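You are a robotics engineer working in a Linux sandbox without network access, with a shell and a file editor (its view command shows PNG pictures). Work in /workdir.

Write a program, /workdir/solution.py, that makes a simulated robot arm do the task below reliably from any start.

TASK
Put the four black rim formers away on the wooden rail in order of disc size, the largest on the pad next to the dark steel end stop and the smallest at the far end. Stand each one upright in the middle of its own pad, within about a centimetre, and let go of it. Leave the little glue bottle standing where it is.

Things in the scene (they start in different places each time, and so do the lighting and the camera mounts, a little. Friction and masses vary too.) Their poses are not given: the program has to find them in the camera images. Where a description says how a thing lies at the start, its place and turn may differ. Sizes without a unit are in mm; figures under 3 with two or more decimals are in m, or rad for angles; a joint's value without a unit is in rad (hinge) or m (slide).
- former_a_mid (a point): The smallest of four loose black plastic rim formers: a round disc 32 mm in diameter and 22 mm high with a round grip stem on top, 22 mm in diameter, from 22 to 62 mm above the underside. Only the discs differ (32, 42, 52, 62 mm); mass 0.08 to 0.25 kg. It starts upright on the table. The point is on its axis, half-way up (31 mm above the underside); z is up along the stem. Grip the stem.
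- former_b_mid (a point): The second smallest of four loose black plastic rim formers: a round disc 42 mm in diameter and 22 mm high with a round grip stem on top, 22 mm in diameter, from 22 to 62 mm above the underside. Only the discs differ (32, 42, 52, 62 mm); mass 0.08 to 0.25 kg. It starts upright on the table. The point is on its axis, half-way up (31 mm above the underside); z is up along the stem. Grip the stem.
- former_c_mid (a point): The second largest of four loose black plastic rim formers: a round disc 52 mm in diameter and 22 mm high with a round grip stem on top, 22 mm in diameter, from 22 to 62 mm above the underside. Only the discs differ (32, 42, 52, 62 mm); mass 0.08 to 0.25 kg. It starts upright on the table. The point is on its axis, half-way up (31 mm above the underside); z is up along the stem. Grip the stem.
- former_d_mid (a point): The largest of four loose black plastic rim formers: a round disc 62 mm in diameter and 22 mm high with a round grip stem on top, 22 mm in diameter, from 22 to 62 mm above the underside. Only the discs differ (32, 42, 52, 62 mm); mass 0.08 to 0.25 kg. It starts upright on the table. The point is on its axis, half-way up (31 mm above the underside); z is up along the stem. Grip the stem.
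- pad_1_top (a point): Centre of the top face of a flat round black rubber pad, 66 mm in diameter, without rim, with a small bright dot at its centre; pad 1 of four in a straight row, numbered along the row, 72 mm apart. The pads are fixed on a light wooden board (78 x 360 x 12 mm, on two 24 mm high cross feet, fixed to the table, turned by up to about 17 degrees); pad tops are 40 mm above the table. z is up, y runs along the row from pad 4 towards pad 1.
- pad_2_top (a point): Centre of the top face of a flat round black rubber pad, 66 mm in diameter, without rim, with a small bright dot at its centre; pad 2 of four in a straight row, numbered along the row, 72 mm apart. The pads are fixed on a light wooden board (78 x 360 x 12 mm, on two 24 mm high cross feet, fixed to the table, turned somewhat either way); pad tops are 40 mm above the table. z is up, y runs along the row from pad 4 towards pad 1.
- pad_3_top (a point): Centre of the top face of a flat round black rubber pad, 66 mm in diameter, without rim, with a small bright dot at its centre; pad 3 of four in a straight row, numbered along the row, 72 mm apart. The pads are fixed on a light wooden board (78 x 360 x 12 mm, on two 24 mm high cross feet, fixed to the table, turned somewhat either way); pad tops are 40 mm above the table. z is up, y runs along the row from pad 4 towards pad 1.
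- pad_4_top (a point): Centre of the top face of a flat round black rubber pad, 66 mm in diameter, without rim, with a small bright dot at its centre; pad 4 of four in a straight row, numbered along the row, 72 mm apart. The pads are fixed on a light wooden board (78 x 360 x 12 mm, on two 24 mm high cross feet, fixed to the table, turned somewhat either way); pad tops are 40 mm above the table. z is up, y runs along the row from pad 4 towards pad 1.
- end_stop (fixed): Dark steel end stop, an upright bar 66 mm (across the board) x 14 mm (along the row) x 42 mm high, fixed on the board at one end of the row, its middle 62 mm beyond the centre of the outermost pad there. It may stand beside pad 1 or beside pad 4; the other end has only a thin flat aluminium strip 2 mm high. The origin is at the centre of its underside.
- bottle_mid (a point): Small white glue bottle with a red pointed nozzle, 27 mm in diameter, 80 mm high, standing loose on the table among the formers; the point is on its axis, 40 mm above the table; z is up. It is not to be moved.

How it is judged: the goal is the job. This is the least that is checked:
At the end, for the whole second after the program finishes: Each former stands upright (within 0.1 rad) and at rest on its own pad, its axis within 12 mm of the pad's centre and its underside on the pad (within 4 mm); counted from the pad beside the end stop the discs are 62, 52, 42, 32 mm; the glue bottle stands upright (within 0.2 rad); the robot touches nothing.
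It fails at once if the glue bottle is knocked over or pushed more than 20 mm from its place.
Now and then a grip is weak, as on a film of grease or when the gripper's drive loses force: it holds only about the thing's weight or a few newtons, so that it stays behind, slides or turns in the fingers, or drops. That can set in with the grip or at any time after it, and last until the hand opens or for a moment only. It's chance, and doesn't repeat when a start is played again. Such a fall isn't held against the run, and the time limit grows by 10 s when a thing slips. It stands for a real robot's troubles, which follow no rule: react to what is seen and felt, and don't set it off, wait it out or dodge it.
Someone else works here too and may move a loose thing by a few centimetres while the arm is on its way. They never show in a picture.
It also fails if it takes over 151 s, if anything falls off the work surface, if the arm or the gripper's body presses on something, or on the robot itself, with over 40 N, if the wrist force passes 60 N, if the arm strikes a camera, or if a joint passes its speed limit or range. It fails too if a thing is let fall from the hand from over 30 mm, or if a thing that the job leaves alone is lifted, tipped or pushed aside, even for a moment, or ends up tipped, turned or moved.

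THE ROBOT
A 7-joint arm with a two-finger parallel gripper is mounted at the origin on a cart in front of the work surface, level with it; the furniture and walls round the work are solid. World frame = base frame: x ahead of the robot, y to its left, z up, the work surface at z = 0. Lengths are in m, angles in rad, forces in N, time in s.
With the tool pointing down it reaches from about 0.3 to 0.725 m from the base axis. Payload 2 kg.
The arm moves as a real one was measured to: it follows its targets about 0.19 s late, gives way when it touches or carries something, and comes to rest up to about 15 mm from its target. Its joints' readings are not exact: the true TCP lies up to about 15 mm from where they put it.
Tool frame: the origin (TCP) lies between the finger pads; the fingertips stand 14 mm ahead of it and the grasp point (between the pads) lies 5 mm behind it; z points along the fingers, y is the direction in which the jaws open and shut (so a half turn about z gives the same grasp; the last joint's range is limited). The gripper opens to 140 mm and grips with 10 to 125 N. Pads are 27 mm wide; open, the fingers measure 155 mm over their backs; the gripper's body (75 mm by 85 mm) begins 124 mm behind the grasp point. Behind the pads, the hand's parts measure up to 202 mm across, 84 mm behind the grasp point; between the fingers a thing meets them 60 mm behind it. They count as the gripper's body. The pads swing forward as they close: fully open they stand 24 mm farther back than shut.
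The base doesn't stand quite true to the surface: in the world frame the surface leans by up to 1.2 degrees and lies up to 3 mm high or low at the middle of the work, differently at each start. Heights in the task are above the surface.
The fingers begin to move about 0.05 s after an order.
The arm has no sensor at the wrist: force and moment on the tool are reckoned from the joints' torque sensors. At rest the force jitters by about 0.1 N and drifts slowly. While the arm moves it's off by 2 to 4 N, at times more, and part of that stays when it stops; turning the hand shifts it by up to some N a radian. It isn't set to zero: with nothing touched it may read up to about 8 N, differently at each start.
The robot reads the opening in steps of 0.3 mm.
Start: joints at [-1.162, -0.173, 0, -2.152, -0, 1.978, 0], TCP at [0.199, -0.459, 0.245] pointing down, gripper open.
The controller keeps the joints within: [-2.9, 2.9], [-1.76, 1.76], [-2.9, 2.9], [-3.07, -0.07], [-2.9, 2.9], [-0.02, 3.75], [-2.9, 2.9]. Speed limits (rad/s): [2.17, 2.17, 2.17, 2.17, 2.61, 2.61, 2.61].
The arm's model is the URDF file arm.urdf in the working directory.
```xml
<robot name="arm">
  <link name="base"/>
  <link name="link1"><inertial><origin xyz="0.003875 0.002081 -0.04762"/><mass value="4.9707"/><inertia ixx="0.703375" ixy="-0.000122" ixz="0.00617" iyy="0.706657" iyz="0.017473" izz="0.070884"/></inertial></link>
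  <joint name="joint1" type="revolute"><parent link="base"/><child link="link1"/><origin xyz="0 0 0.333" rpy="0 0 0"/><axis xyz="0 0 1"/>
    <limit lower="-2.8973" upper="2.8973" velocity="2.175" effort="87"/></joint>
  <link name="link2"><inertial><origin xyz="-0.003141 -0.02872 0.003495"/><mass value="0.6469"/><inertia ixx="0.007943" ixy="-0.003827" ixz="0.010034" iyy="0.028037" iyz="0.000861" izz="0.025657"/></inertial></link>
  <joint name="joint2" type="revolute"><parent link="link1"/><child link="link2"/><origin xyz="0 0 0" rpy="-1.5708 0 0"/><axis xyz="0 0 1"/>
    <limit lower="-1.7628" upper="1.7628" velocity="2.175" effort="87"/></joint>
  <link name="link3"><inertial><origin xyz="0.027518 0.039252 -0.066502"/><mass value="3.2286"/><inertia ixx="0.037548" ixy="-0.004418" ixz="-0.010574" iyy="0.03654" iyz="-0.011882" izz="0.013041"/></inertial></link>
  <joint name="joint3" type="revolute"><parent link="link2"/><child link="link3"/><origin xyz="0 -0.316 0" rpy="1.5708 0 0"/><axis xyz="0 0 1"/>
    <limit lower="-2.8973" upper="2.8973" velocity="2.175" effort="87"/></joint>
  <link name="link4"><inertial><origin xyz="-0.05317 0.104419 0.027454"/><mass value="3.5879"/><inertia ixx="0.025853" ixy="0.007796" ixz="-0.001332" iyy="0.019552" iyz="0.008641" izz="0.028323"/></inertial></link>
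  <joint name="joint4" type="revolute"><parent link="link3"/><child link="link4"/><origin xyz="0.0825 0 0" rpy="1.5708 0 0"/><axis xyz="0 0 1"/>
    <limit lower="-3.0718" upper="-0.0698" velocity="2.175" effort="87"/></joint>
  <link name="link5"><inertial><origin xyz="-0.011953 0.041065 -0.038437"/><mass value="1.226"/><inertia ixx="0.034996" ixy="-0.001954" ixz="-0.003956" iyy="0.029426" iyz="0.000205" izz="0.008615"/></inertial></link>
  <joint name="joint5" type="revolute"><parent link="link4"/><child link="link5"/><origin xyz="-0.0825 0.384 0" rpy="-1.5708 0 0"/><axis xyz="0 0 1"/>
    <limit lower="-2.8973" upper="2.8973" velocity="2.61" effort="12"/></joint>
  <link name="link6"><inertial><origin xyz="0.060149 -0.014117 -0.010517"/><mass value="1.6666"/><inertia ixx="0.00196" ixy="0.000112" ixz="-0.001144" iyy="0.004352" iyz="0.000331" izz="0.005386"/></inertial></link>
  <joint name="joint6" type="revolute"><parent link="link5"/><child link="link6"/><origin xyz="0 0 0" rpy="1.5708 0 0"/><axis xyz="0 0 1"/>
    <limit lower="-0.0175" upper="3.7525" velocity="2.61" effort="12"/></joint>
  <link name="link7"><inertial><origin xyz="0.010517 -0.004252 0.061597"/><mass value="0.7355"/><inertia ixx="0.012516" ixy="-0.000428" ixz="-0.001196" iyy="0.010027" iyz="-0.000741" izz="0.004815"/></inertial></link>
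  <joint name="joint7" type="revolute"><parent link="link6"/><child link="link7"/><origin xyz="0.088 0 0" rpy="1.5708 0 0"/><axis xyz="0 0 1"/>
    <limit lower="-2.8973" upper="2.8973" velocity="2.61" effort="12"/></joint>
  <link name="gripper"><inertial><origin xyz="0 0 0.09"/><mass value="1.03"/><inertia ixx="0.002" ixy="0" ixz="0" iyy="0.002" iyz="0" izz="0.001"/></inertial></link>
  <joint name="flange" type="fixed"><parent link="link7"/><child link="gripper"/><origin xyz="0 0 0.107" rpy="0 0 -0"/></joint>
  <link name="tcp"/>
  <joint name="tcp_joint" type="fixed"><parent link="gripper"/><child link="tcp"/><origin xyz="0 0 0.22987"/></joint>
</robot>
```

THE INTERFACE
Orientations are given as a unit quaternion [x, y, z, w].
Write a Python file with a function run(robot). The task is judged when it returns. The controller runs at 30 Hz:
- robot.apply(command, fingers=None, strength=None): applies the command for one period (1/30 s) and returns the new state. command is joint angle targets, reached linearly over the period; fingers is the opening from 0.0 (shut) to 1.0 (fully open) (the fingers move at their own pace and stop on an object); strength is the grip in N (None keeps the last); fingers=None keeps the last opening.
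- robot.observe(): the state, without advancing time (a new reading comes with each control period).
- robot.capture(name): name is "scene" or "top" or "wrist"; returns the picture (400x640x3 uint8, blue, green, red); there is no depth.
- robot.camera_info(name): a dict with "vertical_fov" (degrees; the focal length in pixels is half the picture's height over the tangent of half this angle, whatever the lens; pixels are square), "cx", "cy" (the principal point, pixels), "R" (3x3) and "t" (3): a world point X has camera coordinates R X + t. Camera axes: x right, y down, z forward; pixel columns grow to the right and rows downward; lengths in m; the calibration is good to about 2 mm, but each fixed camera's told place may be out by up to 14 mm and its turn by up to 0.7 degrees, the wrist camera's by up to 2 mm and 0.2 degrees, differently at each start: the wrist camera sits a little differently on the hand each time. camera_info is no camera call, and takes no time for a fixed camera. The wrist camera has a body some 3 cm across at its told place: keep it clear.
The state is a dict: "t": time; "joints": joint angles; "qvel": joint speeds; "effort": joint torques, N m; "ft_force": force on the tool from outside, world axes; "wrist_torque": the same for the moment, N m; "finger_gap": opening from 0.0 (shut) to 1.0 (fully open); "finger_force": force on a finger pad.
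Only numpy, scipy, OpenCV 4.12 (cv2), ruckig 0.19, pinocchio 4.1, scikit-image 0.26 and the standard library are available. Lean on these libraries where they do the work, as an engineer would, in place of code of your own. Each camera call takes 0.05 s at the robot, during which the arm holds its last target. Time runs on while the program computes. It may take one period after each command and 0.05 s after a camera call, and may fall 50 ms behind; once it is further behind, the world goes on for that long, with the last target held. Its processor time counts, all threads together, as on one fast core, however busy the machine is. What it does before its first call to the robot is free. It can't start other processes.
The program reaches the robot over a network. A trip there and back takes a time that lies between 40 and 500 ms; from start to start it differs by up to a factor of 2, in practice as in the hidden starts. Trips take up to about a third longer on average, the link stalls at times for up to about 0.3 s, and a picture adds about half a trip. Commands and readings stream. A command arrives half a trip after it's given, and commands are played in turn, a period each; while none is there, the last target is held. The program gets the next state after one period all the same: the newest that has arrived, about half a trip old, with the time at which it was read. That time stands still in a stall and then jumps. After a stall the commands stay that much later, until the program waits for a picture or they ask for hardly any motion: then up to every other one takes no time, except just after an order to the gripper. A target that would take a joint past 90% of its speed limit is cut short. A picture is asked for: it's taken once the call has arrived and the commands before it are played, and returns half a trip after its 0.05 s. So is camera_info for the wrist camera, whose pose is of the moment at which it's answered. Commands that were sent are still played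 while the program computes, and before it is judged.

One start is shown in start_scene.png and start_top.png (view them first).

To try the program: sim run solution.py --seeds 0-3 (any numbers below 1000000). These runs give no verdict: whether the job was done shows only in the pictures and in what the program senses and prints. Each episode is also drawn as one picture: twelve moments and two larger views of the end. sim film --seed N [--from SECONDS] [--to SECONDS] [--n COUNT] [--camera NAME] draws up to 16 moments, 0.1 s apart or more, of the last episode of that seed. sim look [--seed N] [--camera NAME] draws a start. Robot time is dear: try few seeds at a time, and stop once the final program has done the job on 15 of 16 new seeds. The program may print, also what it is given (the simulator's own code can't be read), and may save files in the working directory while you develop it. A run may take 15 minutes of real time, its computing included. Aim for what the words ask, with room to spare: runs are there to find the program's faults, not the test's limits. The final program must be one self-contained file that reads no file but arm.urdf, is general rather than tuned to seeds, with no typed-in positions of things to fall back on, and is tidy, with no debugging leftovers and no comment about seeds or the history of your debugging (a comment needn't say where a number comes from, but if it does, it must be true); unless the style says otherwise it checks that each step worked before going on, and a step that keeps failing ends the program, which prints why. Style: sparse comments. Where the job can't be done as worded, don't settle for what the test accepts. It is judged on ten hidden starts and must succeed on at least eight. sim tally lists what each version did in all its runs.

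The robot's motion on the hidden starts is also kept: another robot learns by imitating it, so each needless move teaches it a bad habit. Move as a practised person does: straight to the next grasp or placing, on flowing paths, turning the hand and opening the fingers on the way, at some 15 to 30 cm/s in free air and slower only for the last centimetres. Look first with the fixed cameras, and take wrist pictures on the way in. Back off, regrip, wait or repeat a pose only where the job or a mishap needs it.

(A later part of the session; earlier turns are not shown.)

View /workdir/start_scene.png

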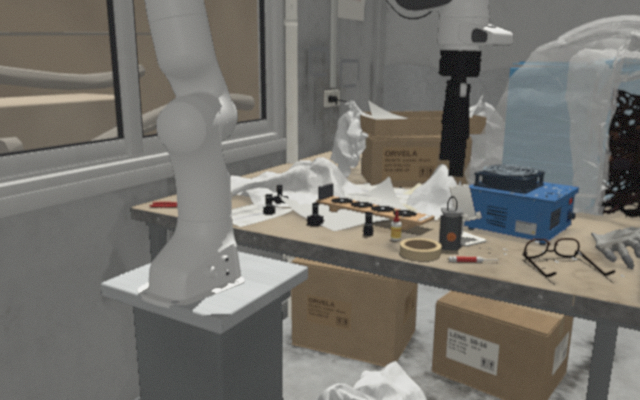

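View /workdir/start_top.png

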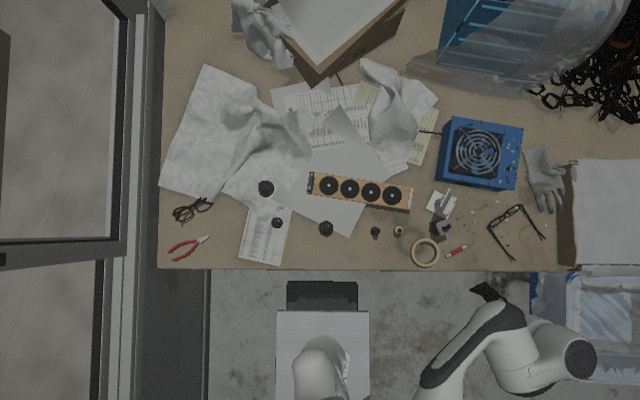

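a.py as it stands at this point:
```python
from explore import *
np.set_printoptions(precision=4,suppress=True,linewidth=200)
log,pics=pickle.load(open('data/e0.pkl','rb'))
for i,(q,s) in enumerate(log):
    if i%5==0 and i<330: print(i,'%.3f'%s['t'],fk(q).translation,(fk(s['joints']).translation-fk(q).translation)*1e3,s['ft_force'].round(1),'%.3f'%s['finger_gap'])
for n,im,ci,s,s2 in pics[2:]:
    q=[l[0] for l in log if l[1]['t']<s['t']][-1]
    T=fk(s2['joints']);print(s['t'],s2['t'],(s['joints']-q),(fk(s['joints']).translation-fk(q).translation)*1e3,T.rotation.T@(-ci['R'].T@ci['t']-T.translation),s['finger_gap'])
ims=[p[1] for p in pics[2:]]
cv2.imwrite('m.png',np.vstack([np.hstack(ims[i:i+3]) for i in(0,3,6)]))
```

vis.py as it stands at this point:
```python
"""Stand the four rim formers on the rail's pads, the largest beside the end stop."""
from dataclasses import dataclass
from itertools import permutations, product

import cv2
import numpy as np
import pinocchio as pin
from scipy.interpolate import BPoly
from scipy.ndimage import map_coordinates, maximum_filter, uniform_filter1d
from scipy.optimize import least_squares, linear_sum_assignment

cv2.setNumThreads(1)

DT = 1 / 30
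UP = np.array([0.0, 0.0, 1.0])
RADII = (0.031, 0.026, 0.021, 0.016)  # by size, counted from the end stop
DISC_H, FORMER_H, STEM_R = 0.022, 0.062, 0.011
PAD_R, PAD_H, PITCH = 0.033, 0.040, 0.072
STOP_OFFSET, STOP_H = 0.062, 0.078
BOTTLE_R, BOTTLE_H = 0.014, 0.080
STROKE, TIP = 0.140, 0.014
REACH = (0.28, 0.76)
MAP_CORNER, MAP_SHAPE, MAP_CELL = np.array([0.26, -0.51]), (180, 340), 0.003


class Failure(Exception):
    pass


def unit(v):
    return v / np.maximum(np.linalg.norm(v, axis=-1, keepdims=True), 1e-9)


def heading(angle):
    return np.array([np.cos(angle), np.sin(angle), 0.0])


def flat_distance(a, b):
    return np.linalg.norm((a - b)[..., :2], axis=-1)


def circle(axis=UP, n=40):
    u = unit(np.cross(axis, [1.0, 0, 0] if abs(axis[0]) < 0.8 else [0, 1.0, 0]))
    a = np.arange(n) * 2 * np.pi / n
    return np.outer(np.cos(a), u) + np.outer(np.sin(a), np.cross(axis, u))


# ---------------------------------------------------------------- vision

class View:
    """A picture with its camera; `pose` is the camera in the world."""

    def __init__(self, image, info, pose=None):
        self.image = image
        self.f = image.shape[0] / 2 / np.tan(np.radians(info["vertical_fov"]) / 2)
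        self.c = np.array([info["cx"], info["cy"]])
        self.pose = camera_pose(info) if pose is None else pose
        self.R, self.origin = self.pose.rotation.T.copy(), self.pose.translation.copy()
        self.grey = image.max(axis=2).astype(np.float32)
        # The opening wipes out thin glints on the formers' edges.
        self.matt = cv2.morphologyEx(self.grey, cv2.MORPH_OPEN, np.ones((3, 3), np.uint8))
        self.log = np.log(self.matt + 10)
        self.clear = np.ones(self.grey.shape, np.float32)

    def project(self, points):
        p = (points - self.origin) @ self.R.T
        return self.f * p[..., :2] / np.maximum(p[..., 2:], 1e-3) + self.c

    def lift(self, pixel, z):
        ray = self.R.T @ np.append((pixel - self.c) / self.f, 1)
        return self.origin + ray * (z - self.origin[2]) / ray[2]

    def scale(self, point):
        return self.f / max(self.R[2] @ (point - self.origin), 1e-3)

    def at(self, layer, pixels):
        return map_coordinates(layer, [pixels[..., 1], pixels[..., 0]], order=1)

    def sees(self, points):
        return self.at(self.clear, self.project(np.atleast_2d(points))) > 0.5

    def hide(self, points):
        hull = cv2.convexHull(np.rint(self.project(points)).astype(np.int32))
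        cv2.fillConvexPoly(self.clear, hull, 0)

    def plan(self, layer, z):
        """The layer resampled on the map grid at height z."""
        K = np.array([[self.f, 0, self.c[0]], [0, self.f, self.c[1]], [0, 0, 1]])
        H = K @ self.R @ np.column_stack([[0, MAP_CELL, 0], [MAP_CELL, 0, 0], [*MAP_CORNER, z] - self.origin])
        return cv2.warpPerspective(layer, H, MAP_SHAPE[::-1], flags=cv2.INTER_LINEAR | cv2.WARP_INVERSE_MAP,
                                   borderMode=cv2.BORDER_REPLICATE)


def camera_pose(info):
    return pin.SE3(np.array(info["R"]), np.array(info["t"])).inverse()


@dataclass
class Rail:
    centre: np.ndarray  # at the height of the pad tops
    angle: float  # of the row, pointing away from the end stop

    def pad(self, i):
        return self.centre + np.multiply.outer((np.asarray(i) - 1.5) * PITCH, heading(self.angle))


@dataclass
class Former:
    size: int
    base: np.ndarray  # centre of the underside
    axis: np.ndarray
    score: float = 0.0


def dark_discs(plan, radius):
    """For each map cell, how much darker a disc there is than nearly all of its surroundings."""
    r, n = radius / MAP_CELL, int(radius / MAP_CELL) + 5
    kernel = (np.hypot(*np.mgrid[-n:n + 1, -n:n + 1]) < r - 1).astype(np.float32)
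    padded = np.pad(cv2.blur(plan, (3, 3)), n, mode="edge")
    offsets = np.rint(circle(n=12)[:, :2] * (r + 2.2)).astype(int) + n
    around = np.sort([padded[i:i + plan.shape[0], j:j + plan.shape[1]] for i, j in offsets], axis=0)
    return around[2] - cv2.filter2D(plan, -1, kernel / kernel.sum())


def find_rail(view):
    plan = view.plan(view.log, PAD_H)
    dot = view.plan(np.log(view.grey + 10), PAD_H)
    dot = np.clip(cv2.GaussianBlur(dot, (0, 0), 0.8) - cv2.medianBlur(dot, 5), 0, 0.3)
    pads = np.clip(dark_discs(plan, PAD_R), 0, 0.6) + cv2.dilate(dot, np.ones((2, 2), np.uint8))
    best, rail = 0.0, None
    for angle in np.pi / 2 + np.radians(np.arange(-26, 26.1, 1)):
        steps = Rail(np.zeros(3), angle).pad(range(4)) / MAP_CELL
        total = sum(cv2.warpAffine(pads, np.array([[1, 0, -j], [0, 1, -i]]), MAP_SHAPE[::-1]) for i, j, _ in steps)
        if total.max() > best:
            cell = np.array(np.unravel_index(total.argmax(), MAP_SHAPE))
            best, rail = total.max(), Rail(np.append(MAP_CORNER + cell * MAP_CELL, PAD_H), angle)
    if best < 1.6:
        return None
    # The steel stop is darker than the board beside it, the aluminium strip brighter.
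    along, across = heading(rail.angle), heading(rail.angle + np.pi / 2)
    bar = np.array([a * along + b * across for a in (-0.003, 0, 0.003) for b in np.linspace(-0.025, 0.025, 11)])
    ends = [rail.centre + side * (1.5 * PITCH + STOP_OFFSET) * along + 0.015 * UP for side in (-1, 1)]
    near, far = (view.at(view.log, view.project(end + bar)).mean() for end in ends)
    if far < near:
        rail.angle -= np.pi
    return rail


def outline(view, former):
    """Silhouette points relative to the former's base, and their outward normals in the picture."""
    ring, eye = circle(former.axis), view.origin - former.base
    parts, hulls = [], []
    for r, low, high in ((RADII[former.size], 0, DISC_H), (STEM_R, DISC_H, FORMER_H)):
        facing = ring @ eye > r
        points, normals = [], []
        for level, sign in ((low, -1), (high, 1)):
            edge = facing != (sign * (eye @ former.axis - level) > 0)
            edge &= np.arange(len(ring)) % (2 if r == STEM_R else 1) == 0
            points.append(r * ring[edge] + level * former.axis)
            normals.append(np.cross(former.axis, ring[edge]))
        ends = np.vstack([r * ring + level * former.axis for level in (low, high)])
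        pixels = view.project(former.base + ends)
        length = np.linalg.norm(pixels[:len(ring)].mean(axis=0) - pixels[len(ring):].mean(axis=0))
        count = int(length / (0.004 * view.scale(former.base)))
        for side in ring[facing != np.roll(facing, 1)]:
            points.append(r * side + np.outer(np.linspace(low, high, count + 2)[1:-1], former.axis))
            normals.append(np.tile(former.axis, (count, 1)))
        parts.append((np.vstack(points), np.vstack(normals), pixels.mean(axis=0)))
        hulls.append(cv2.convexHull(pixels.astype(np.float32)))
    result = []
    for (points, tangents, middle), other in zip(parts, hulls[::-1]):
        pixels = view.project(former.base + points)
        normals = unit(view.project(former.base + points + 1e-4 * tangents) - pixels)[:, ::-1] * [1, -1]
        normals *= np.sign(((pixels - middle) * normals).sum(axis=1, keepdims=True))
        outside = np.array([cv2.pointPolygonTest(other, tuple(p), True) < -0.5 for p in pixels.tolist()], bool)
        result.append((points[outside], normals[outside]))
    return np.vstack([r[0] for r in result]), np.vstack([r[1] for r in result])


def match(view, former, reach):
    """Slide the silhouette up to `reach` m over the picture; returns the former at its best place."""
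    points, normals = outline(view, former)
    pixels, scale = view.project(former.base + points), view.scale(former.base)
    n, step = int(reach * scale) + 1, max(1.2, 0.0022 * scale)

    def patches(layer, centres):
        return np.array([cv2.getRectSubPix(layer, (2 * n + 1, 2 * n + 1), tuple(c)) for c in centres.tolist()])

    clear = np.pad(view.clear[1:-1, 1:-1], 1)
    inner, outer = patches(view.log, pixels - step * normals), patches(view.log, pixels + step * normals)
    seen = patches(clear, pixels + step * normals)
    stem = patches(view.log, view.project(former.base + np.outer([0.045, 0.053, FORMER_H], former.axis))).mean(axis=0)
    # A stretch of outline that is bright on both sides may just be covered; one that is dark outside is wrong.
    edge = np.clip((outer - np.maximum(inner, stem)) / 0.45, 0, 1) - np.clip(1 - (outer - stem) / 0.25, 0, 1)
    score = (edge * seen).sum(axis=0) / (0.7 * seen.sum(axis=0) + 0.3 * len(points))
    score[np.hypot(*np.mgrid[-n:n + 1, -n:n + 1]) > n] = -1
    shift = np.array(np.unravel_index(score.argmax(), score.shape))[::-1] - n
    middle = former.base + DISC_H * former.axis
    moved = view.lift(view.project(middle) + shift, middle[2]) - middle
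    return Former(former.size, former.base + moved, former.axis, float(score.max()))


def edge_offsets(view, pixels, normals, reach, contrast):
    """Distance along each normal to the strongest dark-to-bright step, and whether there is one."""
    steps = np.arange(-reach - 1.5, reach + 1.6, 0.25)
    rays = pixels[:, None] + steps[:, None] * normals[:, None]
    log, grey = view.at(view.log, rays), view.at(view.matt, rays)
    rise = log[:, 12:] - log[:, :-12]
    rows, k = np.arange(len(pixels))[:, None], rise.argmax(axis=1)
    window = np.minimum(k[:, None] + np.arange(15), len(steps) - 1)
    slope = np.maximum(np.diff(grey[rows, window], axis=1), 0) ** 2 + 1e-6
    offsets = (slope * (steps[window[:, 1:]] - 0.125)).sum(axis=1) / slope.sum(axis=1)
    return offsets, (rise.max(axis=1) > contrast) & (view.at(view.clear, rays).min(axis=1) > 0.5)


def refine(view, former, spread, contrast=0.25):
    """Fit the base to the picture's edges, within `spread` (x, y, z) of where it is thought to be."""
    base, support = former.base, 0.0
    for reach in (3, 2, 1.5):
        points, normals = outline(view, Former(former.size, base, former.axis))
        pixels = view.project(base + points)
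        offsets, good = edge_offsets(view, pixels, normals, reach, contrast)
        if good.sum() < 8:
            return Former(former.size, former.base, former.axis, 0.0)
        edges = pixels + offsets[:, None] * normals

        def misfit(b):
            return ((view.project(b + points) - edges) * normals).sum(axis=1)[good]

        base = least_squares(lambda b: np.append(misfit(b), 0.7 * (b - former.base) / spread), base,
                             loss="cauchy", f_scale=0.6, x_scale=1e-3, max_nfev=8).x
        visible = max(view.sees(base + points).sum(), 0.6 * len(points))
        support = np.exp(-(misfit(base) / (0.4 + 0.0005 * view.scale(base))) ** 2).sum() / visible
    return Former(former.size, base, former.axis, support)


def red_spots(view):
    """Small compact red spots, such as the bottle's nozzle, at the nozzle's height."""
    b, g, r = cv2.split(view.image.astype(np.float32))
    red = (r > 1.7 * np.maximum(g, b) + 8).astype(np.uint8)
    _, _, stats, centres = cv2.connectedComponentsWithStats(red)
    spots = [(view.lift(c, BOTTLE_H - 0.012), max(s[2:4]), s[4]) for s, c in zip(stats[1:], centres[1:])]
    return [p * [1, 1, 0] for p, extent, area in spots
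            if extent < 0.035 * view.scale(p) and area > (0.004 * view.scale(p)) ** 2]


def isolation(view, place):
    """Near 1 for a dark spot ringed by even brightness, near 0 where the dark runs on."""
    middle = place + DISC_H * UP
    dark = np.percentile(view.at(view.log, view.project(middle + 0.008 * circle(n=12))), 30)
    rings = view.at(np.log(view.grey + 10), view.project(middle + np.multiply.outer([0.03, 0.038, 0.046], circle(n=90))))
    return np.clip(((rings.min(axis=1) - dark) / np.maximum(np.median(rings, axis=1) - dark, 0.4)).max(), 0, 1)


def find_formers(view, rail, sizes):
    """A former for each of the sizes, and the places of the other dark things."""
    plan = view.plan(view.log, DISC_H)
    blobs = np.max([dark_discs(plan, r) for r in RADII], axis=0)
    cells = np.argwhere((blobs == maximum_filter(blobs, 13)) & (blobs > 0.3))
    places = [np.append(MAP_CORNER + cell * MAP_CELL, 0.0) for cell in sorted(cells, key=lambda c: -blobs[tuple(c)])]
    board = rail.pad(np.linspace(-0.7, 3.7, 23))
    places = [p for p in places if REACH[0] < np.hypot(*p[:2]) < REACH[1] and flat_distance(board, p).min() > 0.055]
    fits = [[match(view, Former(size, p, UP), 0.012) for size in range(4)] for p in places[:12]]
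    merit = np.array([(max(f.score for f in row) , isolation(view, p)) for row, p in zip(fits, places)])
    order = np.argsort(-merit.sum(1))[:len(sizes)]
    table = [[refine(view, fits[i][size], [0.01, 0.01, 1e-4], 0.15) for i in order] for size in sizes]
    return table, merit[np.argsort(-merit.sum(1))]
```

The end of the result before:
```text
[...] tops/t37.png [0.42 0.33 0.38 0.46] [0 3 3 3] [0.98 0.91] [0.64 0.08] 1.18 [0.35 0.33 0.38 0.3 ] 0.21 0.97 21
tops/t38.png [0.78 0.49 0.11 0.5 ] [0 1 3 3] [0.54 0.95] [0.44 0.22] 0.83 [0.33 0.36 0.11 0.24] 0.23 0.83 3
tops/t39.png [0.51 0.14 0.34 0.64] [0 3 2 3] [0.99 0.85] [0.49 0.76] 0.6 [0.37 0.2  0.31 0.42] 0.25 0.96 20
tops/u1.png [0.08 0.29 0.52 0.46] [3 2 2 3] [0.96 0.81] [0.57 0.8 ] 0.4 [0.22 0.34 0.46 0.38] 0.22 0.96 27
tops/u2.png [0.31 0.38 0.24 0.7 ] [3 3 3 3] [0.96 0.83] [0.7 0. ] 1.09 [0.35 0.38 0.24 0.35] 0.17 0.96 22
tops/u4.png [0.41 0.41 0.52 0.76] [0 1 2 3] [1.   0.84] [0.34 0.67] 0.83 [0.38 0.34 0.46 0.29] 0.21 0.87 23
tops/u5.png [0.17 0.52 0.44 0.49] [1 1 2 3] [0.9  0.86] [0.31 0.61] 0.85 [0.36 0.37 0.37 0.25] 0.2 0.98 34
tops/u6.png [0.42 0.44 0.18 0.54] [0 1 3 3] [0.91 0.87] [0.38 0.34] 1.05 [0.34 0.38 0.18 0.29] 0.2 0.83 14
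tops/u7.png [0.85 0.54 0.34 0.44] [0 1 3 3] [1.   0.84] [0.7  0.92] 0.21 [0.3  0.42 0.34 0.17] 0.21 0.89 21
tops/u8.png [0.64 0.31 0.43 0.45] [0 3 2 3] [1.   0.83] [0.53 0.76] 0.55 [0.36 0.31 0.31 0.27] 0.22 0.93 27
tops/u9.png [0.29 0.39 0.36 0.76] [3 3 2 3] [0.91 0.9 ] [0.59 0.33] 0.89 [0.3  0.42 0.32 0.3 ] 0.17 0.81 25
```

```bash
cd /workdir; cat > t2.py <<'E'
from vis import *
import pickle
np.set_printoptions(precision=4,suppress=True,linewidth=200)
log,pics=pickle.load(open('data/e0.pkl','rb'))
F=[Former(0,np.array([.475,-.27,0]),UP),Former(1,np.array([.448,.011,0]),UP),Former(2,np.array([.47,.29,0]),UP),Former(3,np.array([.574,.032,0]),UP)]
tiles=[]
for k in (0,2,3,4,5,6,8,9):
    v=View(pics[k][1],pics[k][2])
    for f in F:
        if not v.sees(f.base)[0]: continue
        m=match(v,f,.04);r=refine(v,m,[.01,.01,.02 if k else 1e-4])
        p,n=outline(v,r);px=v.project(r.base+p);o,g=edge_offsets(v,px,n,1.5,.2)
        print(k,f.size,round(m.score,2),r.base,round(r.score,2),np.median(o[g]).round(2),o[g].std().round(2))
        c=v.project(r.base+.03*UP);z=3.5 if k else 9
        M=np.array([[z,0,160-z*c[0]],[0,z,160-z*c[1]]]);t=cv2.warpAffine((255*(v.image/255)**.6).astype(np.uint8),M,(320,320))
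        for q in px: cv2.circle(t,tuple(np.rint(M@[*q,1]).astype(int)),1,(0,255,0),-1)
        tiles.append(t)
tiles+=[tiles[0]*0]*6
cv2.imwrite('m.png',np.vstack([np.hstack(tiles[i:i+6]) for i in range(0,24,6)]))
E
python t2.py
```

View /workdir/m.png

```text
0 0 1.0 [ 0.476  -0.2734 -0.    ] 0.38 -0.53 0.37
0 1 1.0 [ 0.4473  0.0115 -0.    ] 0.66 -0.33 0.22
0 2 1.0 [ 0.47   0.291 -0.   ] 0.6 -0.33 0.25
0 3 0.99 [ 0.5774  0.0335 -0.    ] 0.55 -0.39 0.41
2 0 0.88 [ 0.4835 -0.2938 -0.0209] 0.79 -0.07 0.47
2 1 0.7 [ 0.4535  0.0114 -0.0212] 0.54 -0.09 1.09
2 3 0.66 [ 0.6007  0.0458 -0.0344] 0.55 0.01 0.94
3 0 0.82 [ 0.475  -0.297  -0.0204] 0.66 -0.01 0.77
3 1 0.68 [0.4501 0.0011 0.0007] 0.54 -0.15 0.84
3 3 0.64 [ 0.5849  0.0354 -0.032 ] 0.62 -0.05 0.82
4 0 0.97 [ 0.4879 -0.3011 -0.0149] 0.68 0.05 0.61
4 1 0.97 [ 0.4596  0.0006 -0.0212] 0.69 0.03 0.64
4 2 0.88 [ 0.4829  0.2983 -0.0113] 0.58 -0.15 0.95
4 3 -0.03 [0.6054 0.0507 0.0016] 0.12 0.09 1.42
5 0 0.89 [ 0.4754 -0.2962 -0.0136] 0.49 -0.12 0.95
5 1 0.77 [0.4506 0.0008 0.0035] 0.65 0.01 0.8
5 3 0.77 [ 0.5827  0.0281 -0.0252] 0.72 -0.05 0.64
6 1 0.88 [ 0.4547 -0.0046 -0.0089] 0.52 -0.19 0.97
6 2 0.98 [ 0.4842  0.2899 -0.0232] 0.66 -0.06 0.83
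6 3 0.79 [ 0.6082 -0.0071 -0.0328] 0.53 0.0 1.02
8 0 0.72 [ 0.4804 -0.2925 -0.0044] 0.59 0.03 0.54
8 1 0.81 [ 0.4493 -0.0018 -0.0243] 0.75 -0.03 0.53
8 2 0.86 [ 0.4753  0.2954 -0.0135] 0.53 -0.27 1.01
8 3 0.99 [ 0.5918  0.0191 -0.0308] 0.75 -0.04 0.48
9 0 0.53 [ 0.4797 -0.2933 -0.005 ] 0.34 -0.01 0.35
9 1 0.87 [ 0.4495 -0.0012 -0.0212] 0.71 -0.03 0.59
9 2 0.85 [ 0.4749  0.295  -0.0107] 0.57 -0.19 0.98
9 3 0.98 [ 0.592   0.0198 -0.0272] 0.74 -0.08 0.58
```

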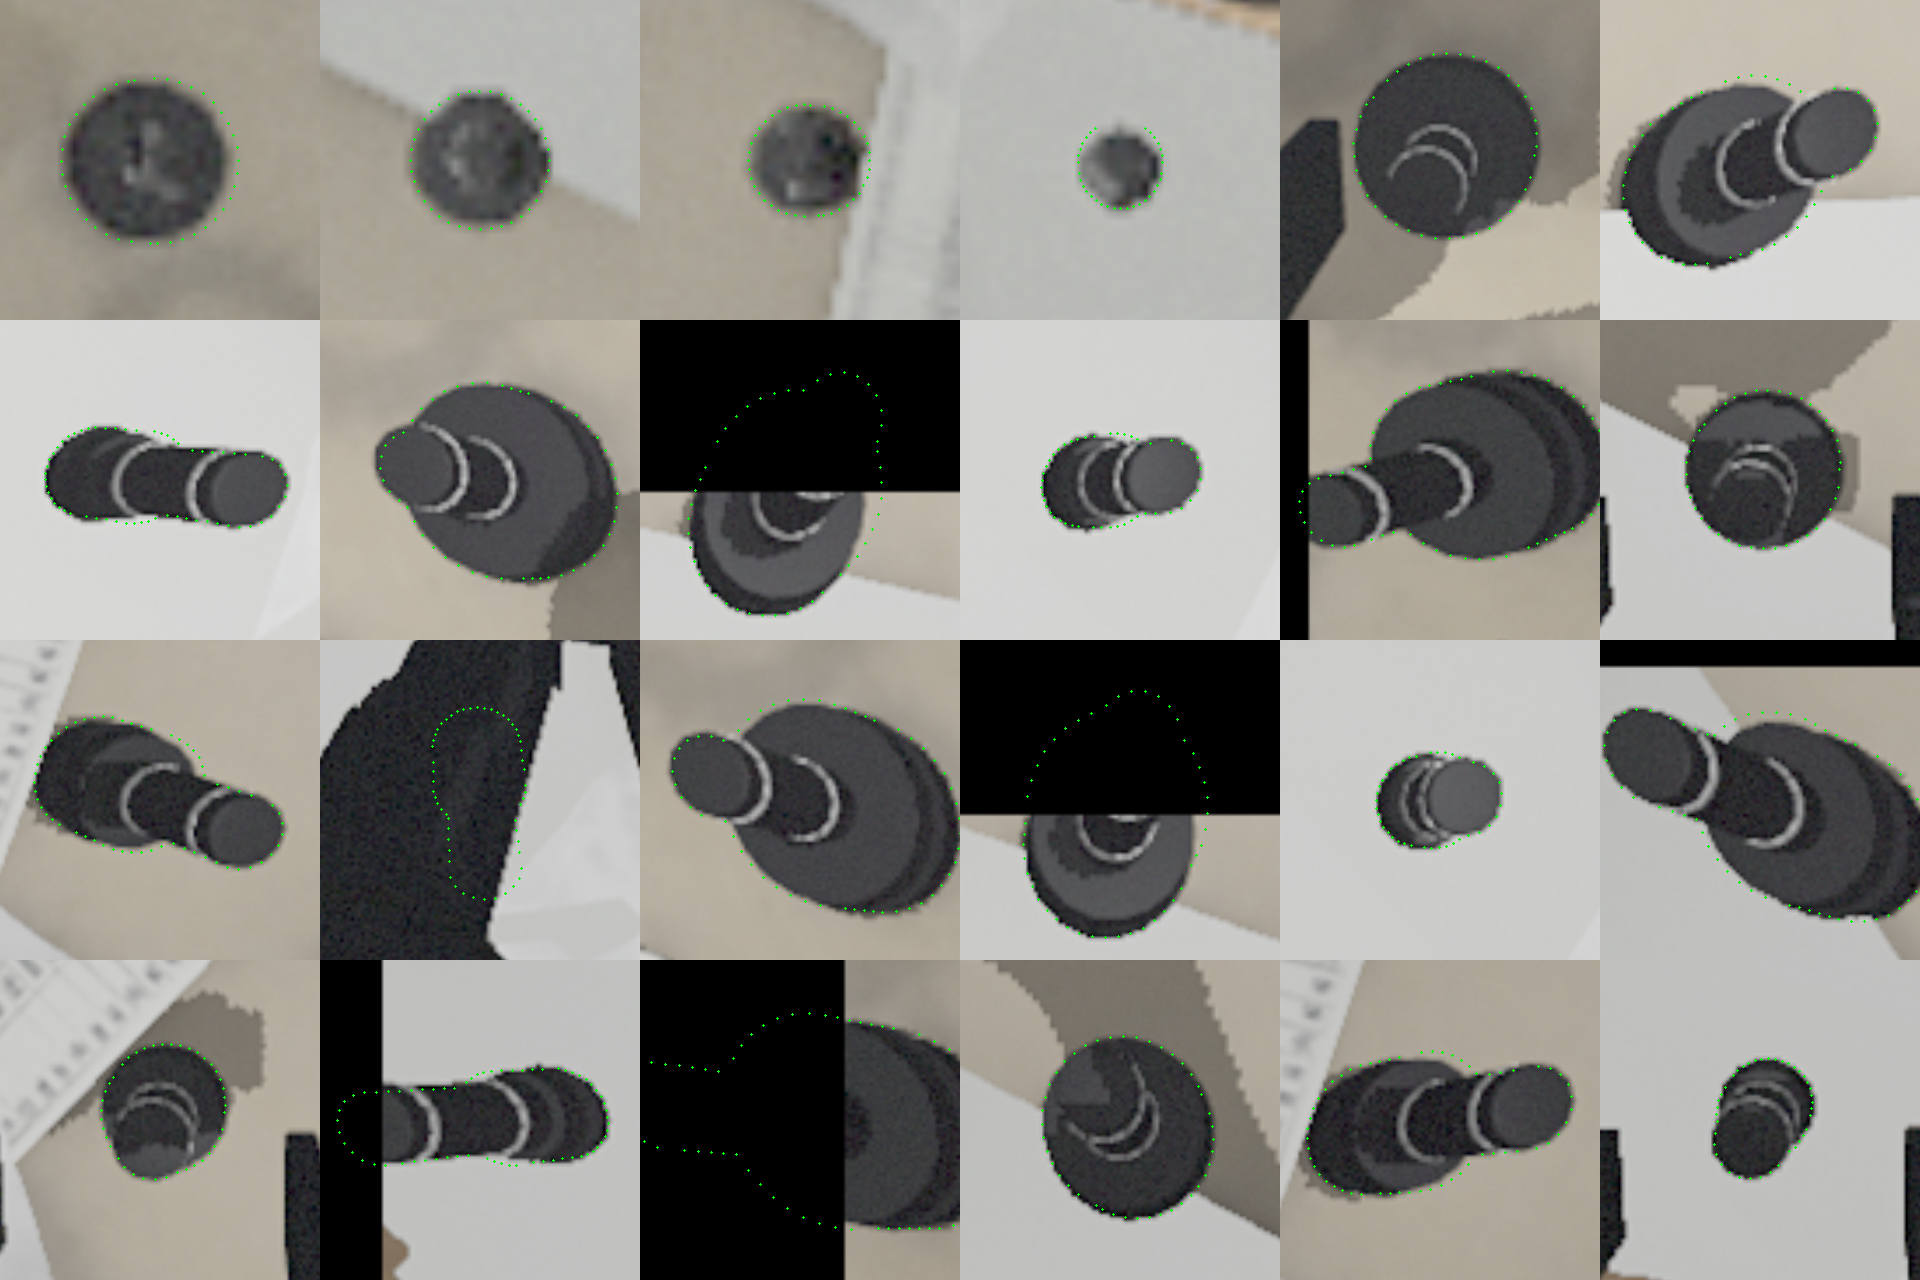

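```bash
cd /workdir; python - <<'E'
s=open('vis.py').read()
a=s.index("def outline");b=s.index("def match")
s=s[:a]+'''SH=[0.013,0.003,0.0,0.0]
def sections(size):
    return ((RADII[size]-SH[3], 0, SH[0]), (RADII[size] - SH[1], SH[0], DISC_H), (STEM_R-SH[2], DISC_H, FORMER_H))


def outline(view, former):
    """Silhouette points relative to the former's base, and their outward normals in the picture."""
    ring, eye = circle(former.axis), view.origin - former.base
    around, scale = np.cross(former.axis, ring), view.scale(former.base)
    points, normals, hulls = [], [], []
    for r, low, high in sections(former.size):
        facing = ring @ eye > r
        ends = [r * ring + level * former.axis for level in (low, high)]
        rims = [facing == (eye @ former.axis > low), facing == (eye @ former.axis < high)]
        rims = [rim & (np.arange(len(ring)) % (2 if r < 0.0115 else 1) == 0) for rim in rims]
        pixels = view.project(former.base + np.array(ends))
        count = int(np.linalg.norm(np.diff(pixels.mean(axis=1), axis=0)) / (0.004 * scale))
        levels = np.outer(np.linspace(low, high, count + 2)[1:-1], former.axis)
        flanks = [r * side + levels for side in ring[facing != np.roll(facing, 1)]]
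        edge = np.vstack([end[rim] for end, rim in zip(ends, rims)] + flanks)
        tangents = np.vstack([around[rim] for rim in rims] + [np.tile(former.axis, (count * len(flanks), 1))])
        here = view.project(former.base + edge)
        normal = unit(view.project(former.base + edge + 1e-4 * tangents) - here)[:, ::-1] * [1, -1]
        points.append(edge)
        normals.append(normal * np.sign(((here - pixels.mean(axis=(0, 1))) * normal).sum(axis=1, keepdims=True)))
        hulls.append(cv2.convexHull(pixels.reshape(-1, 2).astype(np.float32)))
    points, normals = np.vstack(points), np.vstack(normals)
    beyond = view.project(former.base + points) + 0.0003 * scale * normals
    keep = [all(cv2.pointPolygonTest(hull, p, False) < 0 for hull in hulls) for p in beyond.tolist()]
    return points[keep], normals[keep]


'''+s[b:]
open('vis.py','w').write(s)
E
cat > t3.py <<'E'
from vis import *
import vis,pickle
np.set_printoptions(precision=4,suppress=True,linewidth=200)
log,pics=pickle.load(open('data/e0.pkl','rb'))
F=[Former(0,np.array([.475,-.28,.005]),UP),Former(1,np.array([.448,.0,.005]),UP),Former(2,np.array([.47,.28,.005]),UP),Former(3,np.array([.58,.02,.005]),UP)]
L=[]
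for k,i in [(2,0),(2,1),(2,3),(3,0),(3,3),(4,0),(4,1),(4,2),(5,0),(5,3),(6,1),(6,2),(8,1),(8,2),(8,3),(9,1),(9,2),(9,3)]:
    v=View(pics[k][1],pics[k][2]);L.append((v,match(v,F[i],.04)))
for sh in [(h,d,s,0) for h in (.010,.012,.014,.016) for d in(.002,.003,.004,.005) for s in (0,.0005)]:
    vis.SH[:]=sh;R=[refine(v,m,[.01,.01,.02]) for v,m in L];z=np.array([r.base[2] for r in R])
    print(sh,np.mean([r.score for r in R]).round(3),z.mean().round(4),z.std().round(4))
v=L[5][0];c=v.project(L[5][1].base+.03*UP).astype(int)
a=cv2.resize((255*(v.image[c[1]-40:c[1]+40,0:110]/255)**.5).astype(np.uint8),None,fx=8,fy=8,interpolation=cv2.INTER_CUBIC)
v=L[2][0];c=v.project(L[2][1].base+.03*UP).astype(int)
b=cv2.resize((255*(v.image[c[1]-40:c[1]+40,c[0]-55:c[0]+55]/255)**.5).astype(np.uint8),None,fx=8,fy=8,interpolation=cv2.INTER_CUBIC)
cv2.imwrite('m.png',np.hstack([a,b]))
E
python t3.py
```

View /workdir/m.png

```text
(0.01, 0.002, 0, 0) 0.73 -0.0145 0.008
(0.01, 0.002, 0.0005, 0) 0.723 -0.0131 0.0073
(0.01, 0.003, 0, 0) 0.724 -0.0126 0.0093
(0.01, 0.003, 0.0005, 0) 0.728 -0.0111 0.008
(0.01, 0.004, 0, 0) 0.688 -0.0118 0.0101
(0.01, 0.004, 0.0005, 0) 0.689 -0.0103 0.0091
(0.01, 0.005, 0, 0) 0.67 -0.0109 0.0103
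(0.01, 0.005, 0.0005, 0) 0.663 -0.0092 0.0089
(0.012, 0.002, 0, 0) 0.744 -0.0151 0.0082
(0.012, 0.002, 0.0005, 0) 0.734 -0.0138 0.0073
(0.012, 0.003, 0, 0) 0.731 -0.0137 0.0092
(0.012, 0.003, 0.0005, 0) 0.732 -0.0123 0.0083
(0.012, 0.004, 0, 0) 0.698 -0.0131 0.0099
(0.012, 0.004, 0.0005, 0) 0.698 -0.0114 0.0086
(0.012, 0.005, 0, 0) 0.683 -0.0126 0.0105
(0.012, 0.005, 0.0005, 0) 0.675 -0.0108 0.0089
(0.014, 0.002, 0, 0) 0.749 -0.0158 0.0083
(0.014, 0.002, 0.0005, 0) 0.735 -0.0144 0.0074
(0.014, 0.003, 0, 0) 0.738 -0.015 0.009
(0.014, 0.003, 0.0005, 0) 0.731 -0.0134 0.0082
(0.014, 0.004, 0, 0) 0.709 -0.0144 0.0096
(0.014, 0.004, 0.0005, 0) 0.697 -0.0115 0.0076
(0.014, 0.005, 0, 0) 0.697 -0.0143 0.0099
(0.014, 0.005, 0.0005, 0) 0.686 -0.0128 0.009
(0.016, 0.002, 0, 0) 0.737 -0.0166 0.0082
(0.016, 0.002, 0.0005, 0) 0.714 -0.0151 0.0073
(0.016, 0.003, 0, 0) 0.728 -0.016 0.0087
(0.016, 0.003, 0.0005, 0) 0.715 -0.0145 0.0078
(0.016, 0.004, 0, 0) 0.709 -0.0158 0.009
(0.016, 0.004, 0.0005, 0) 0.696 -0.0142 0.0082
(0.016, 0.005, 0, 0) 0.709 -0.0158 0.0091
(0.016, 0.005, 0.0005, 0) 0.692 -0.0142 0.0085
```

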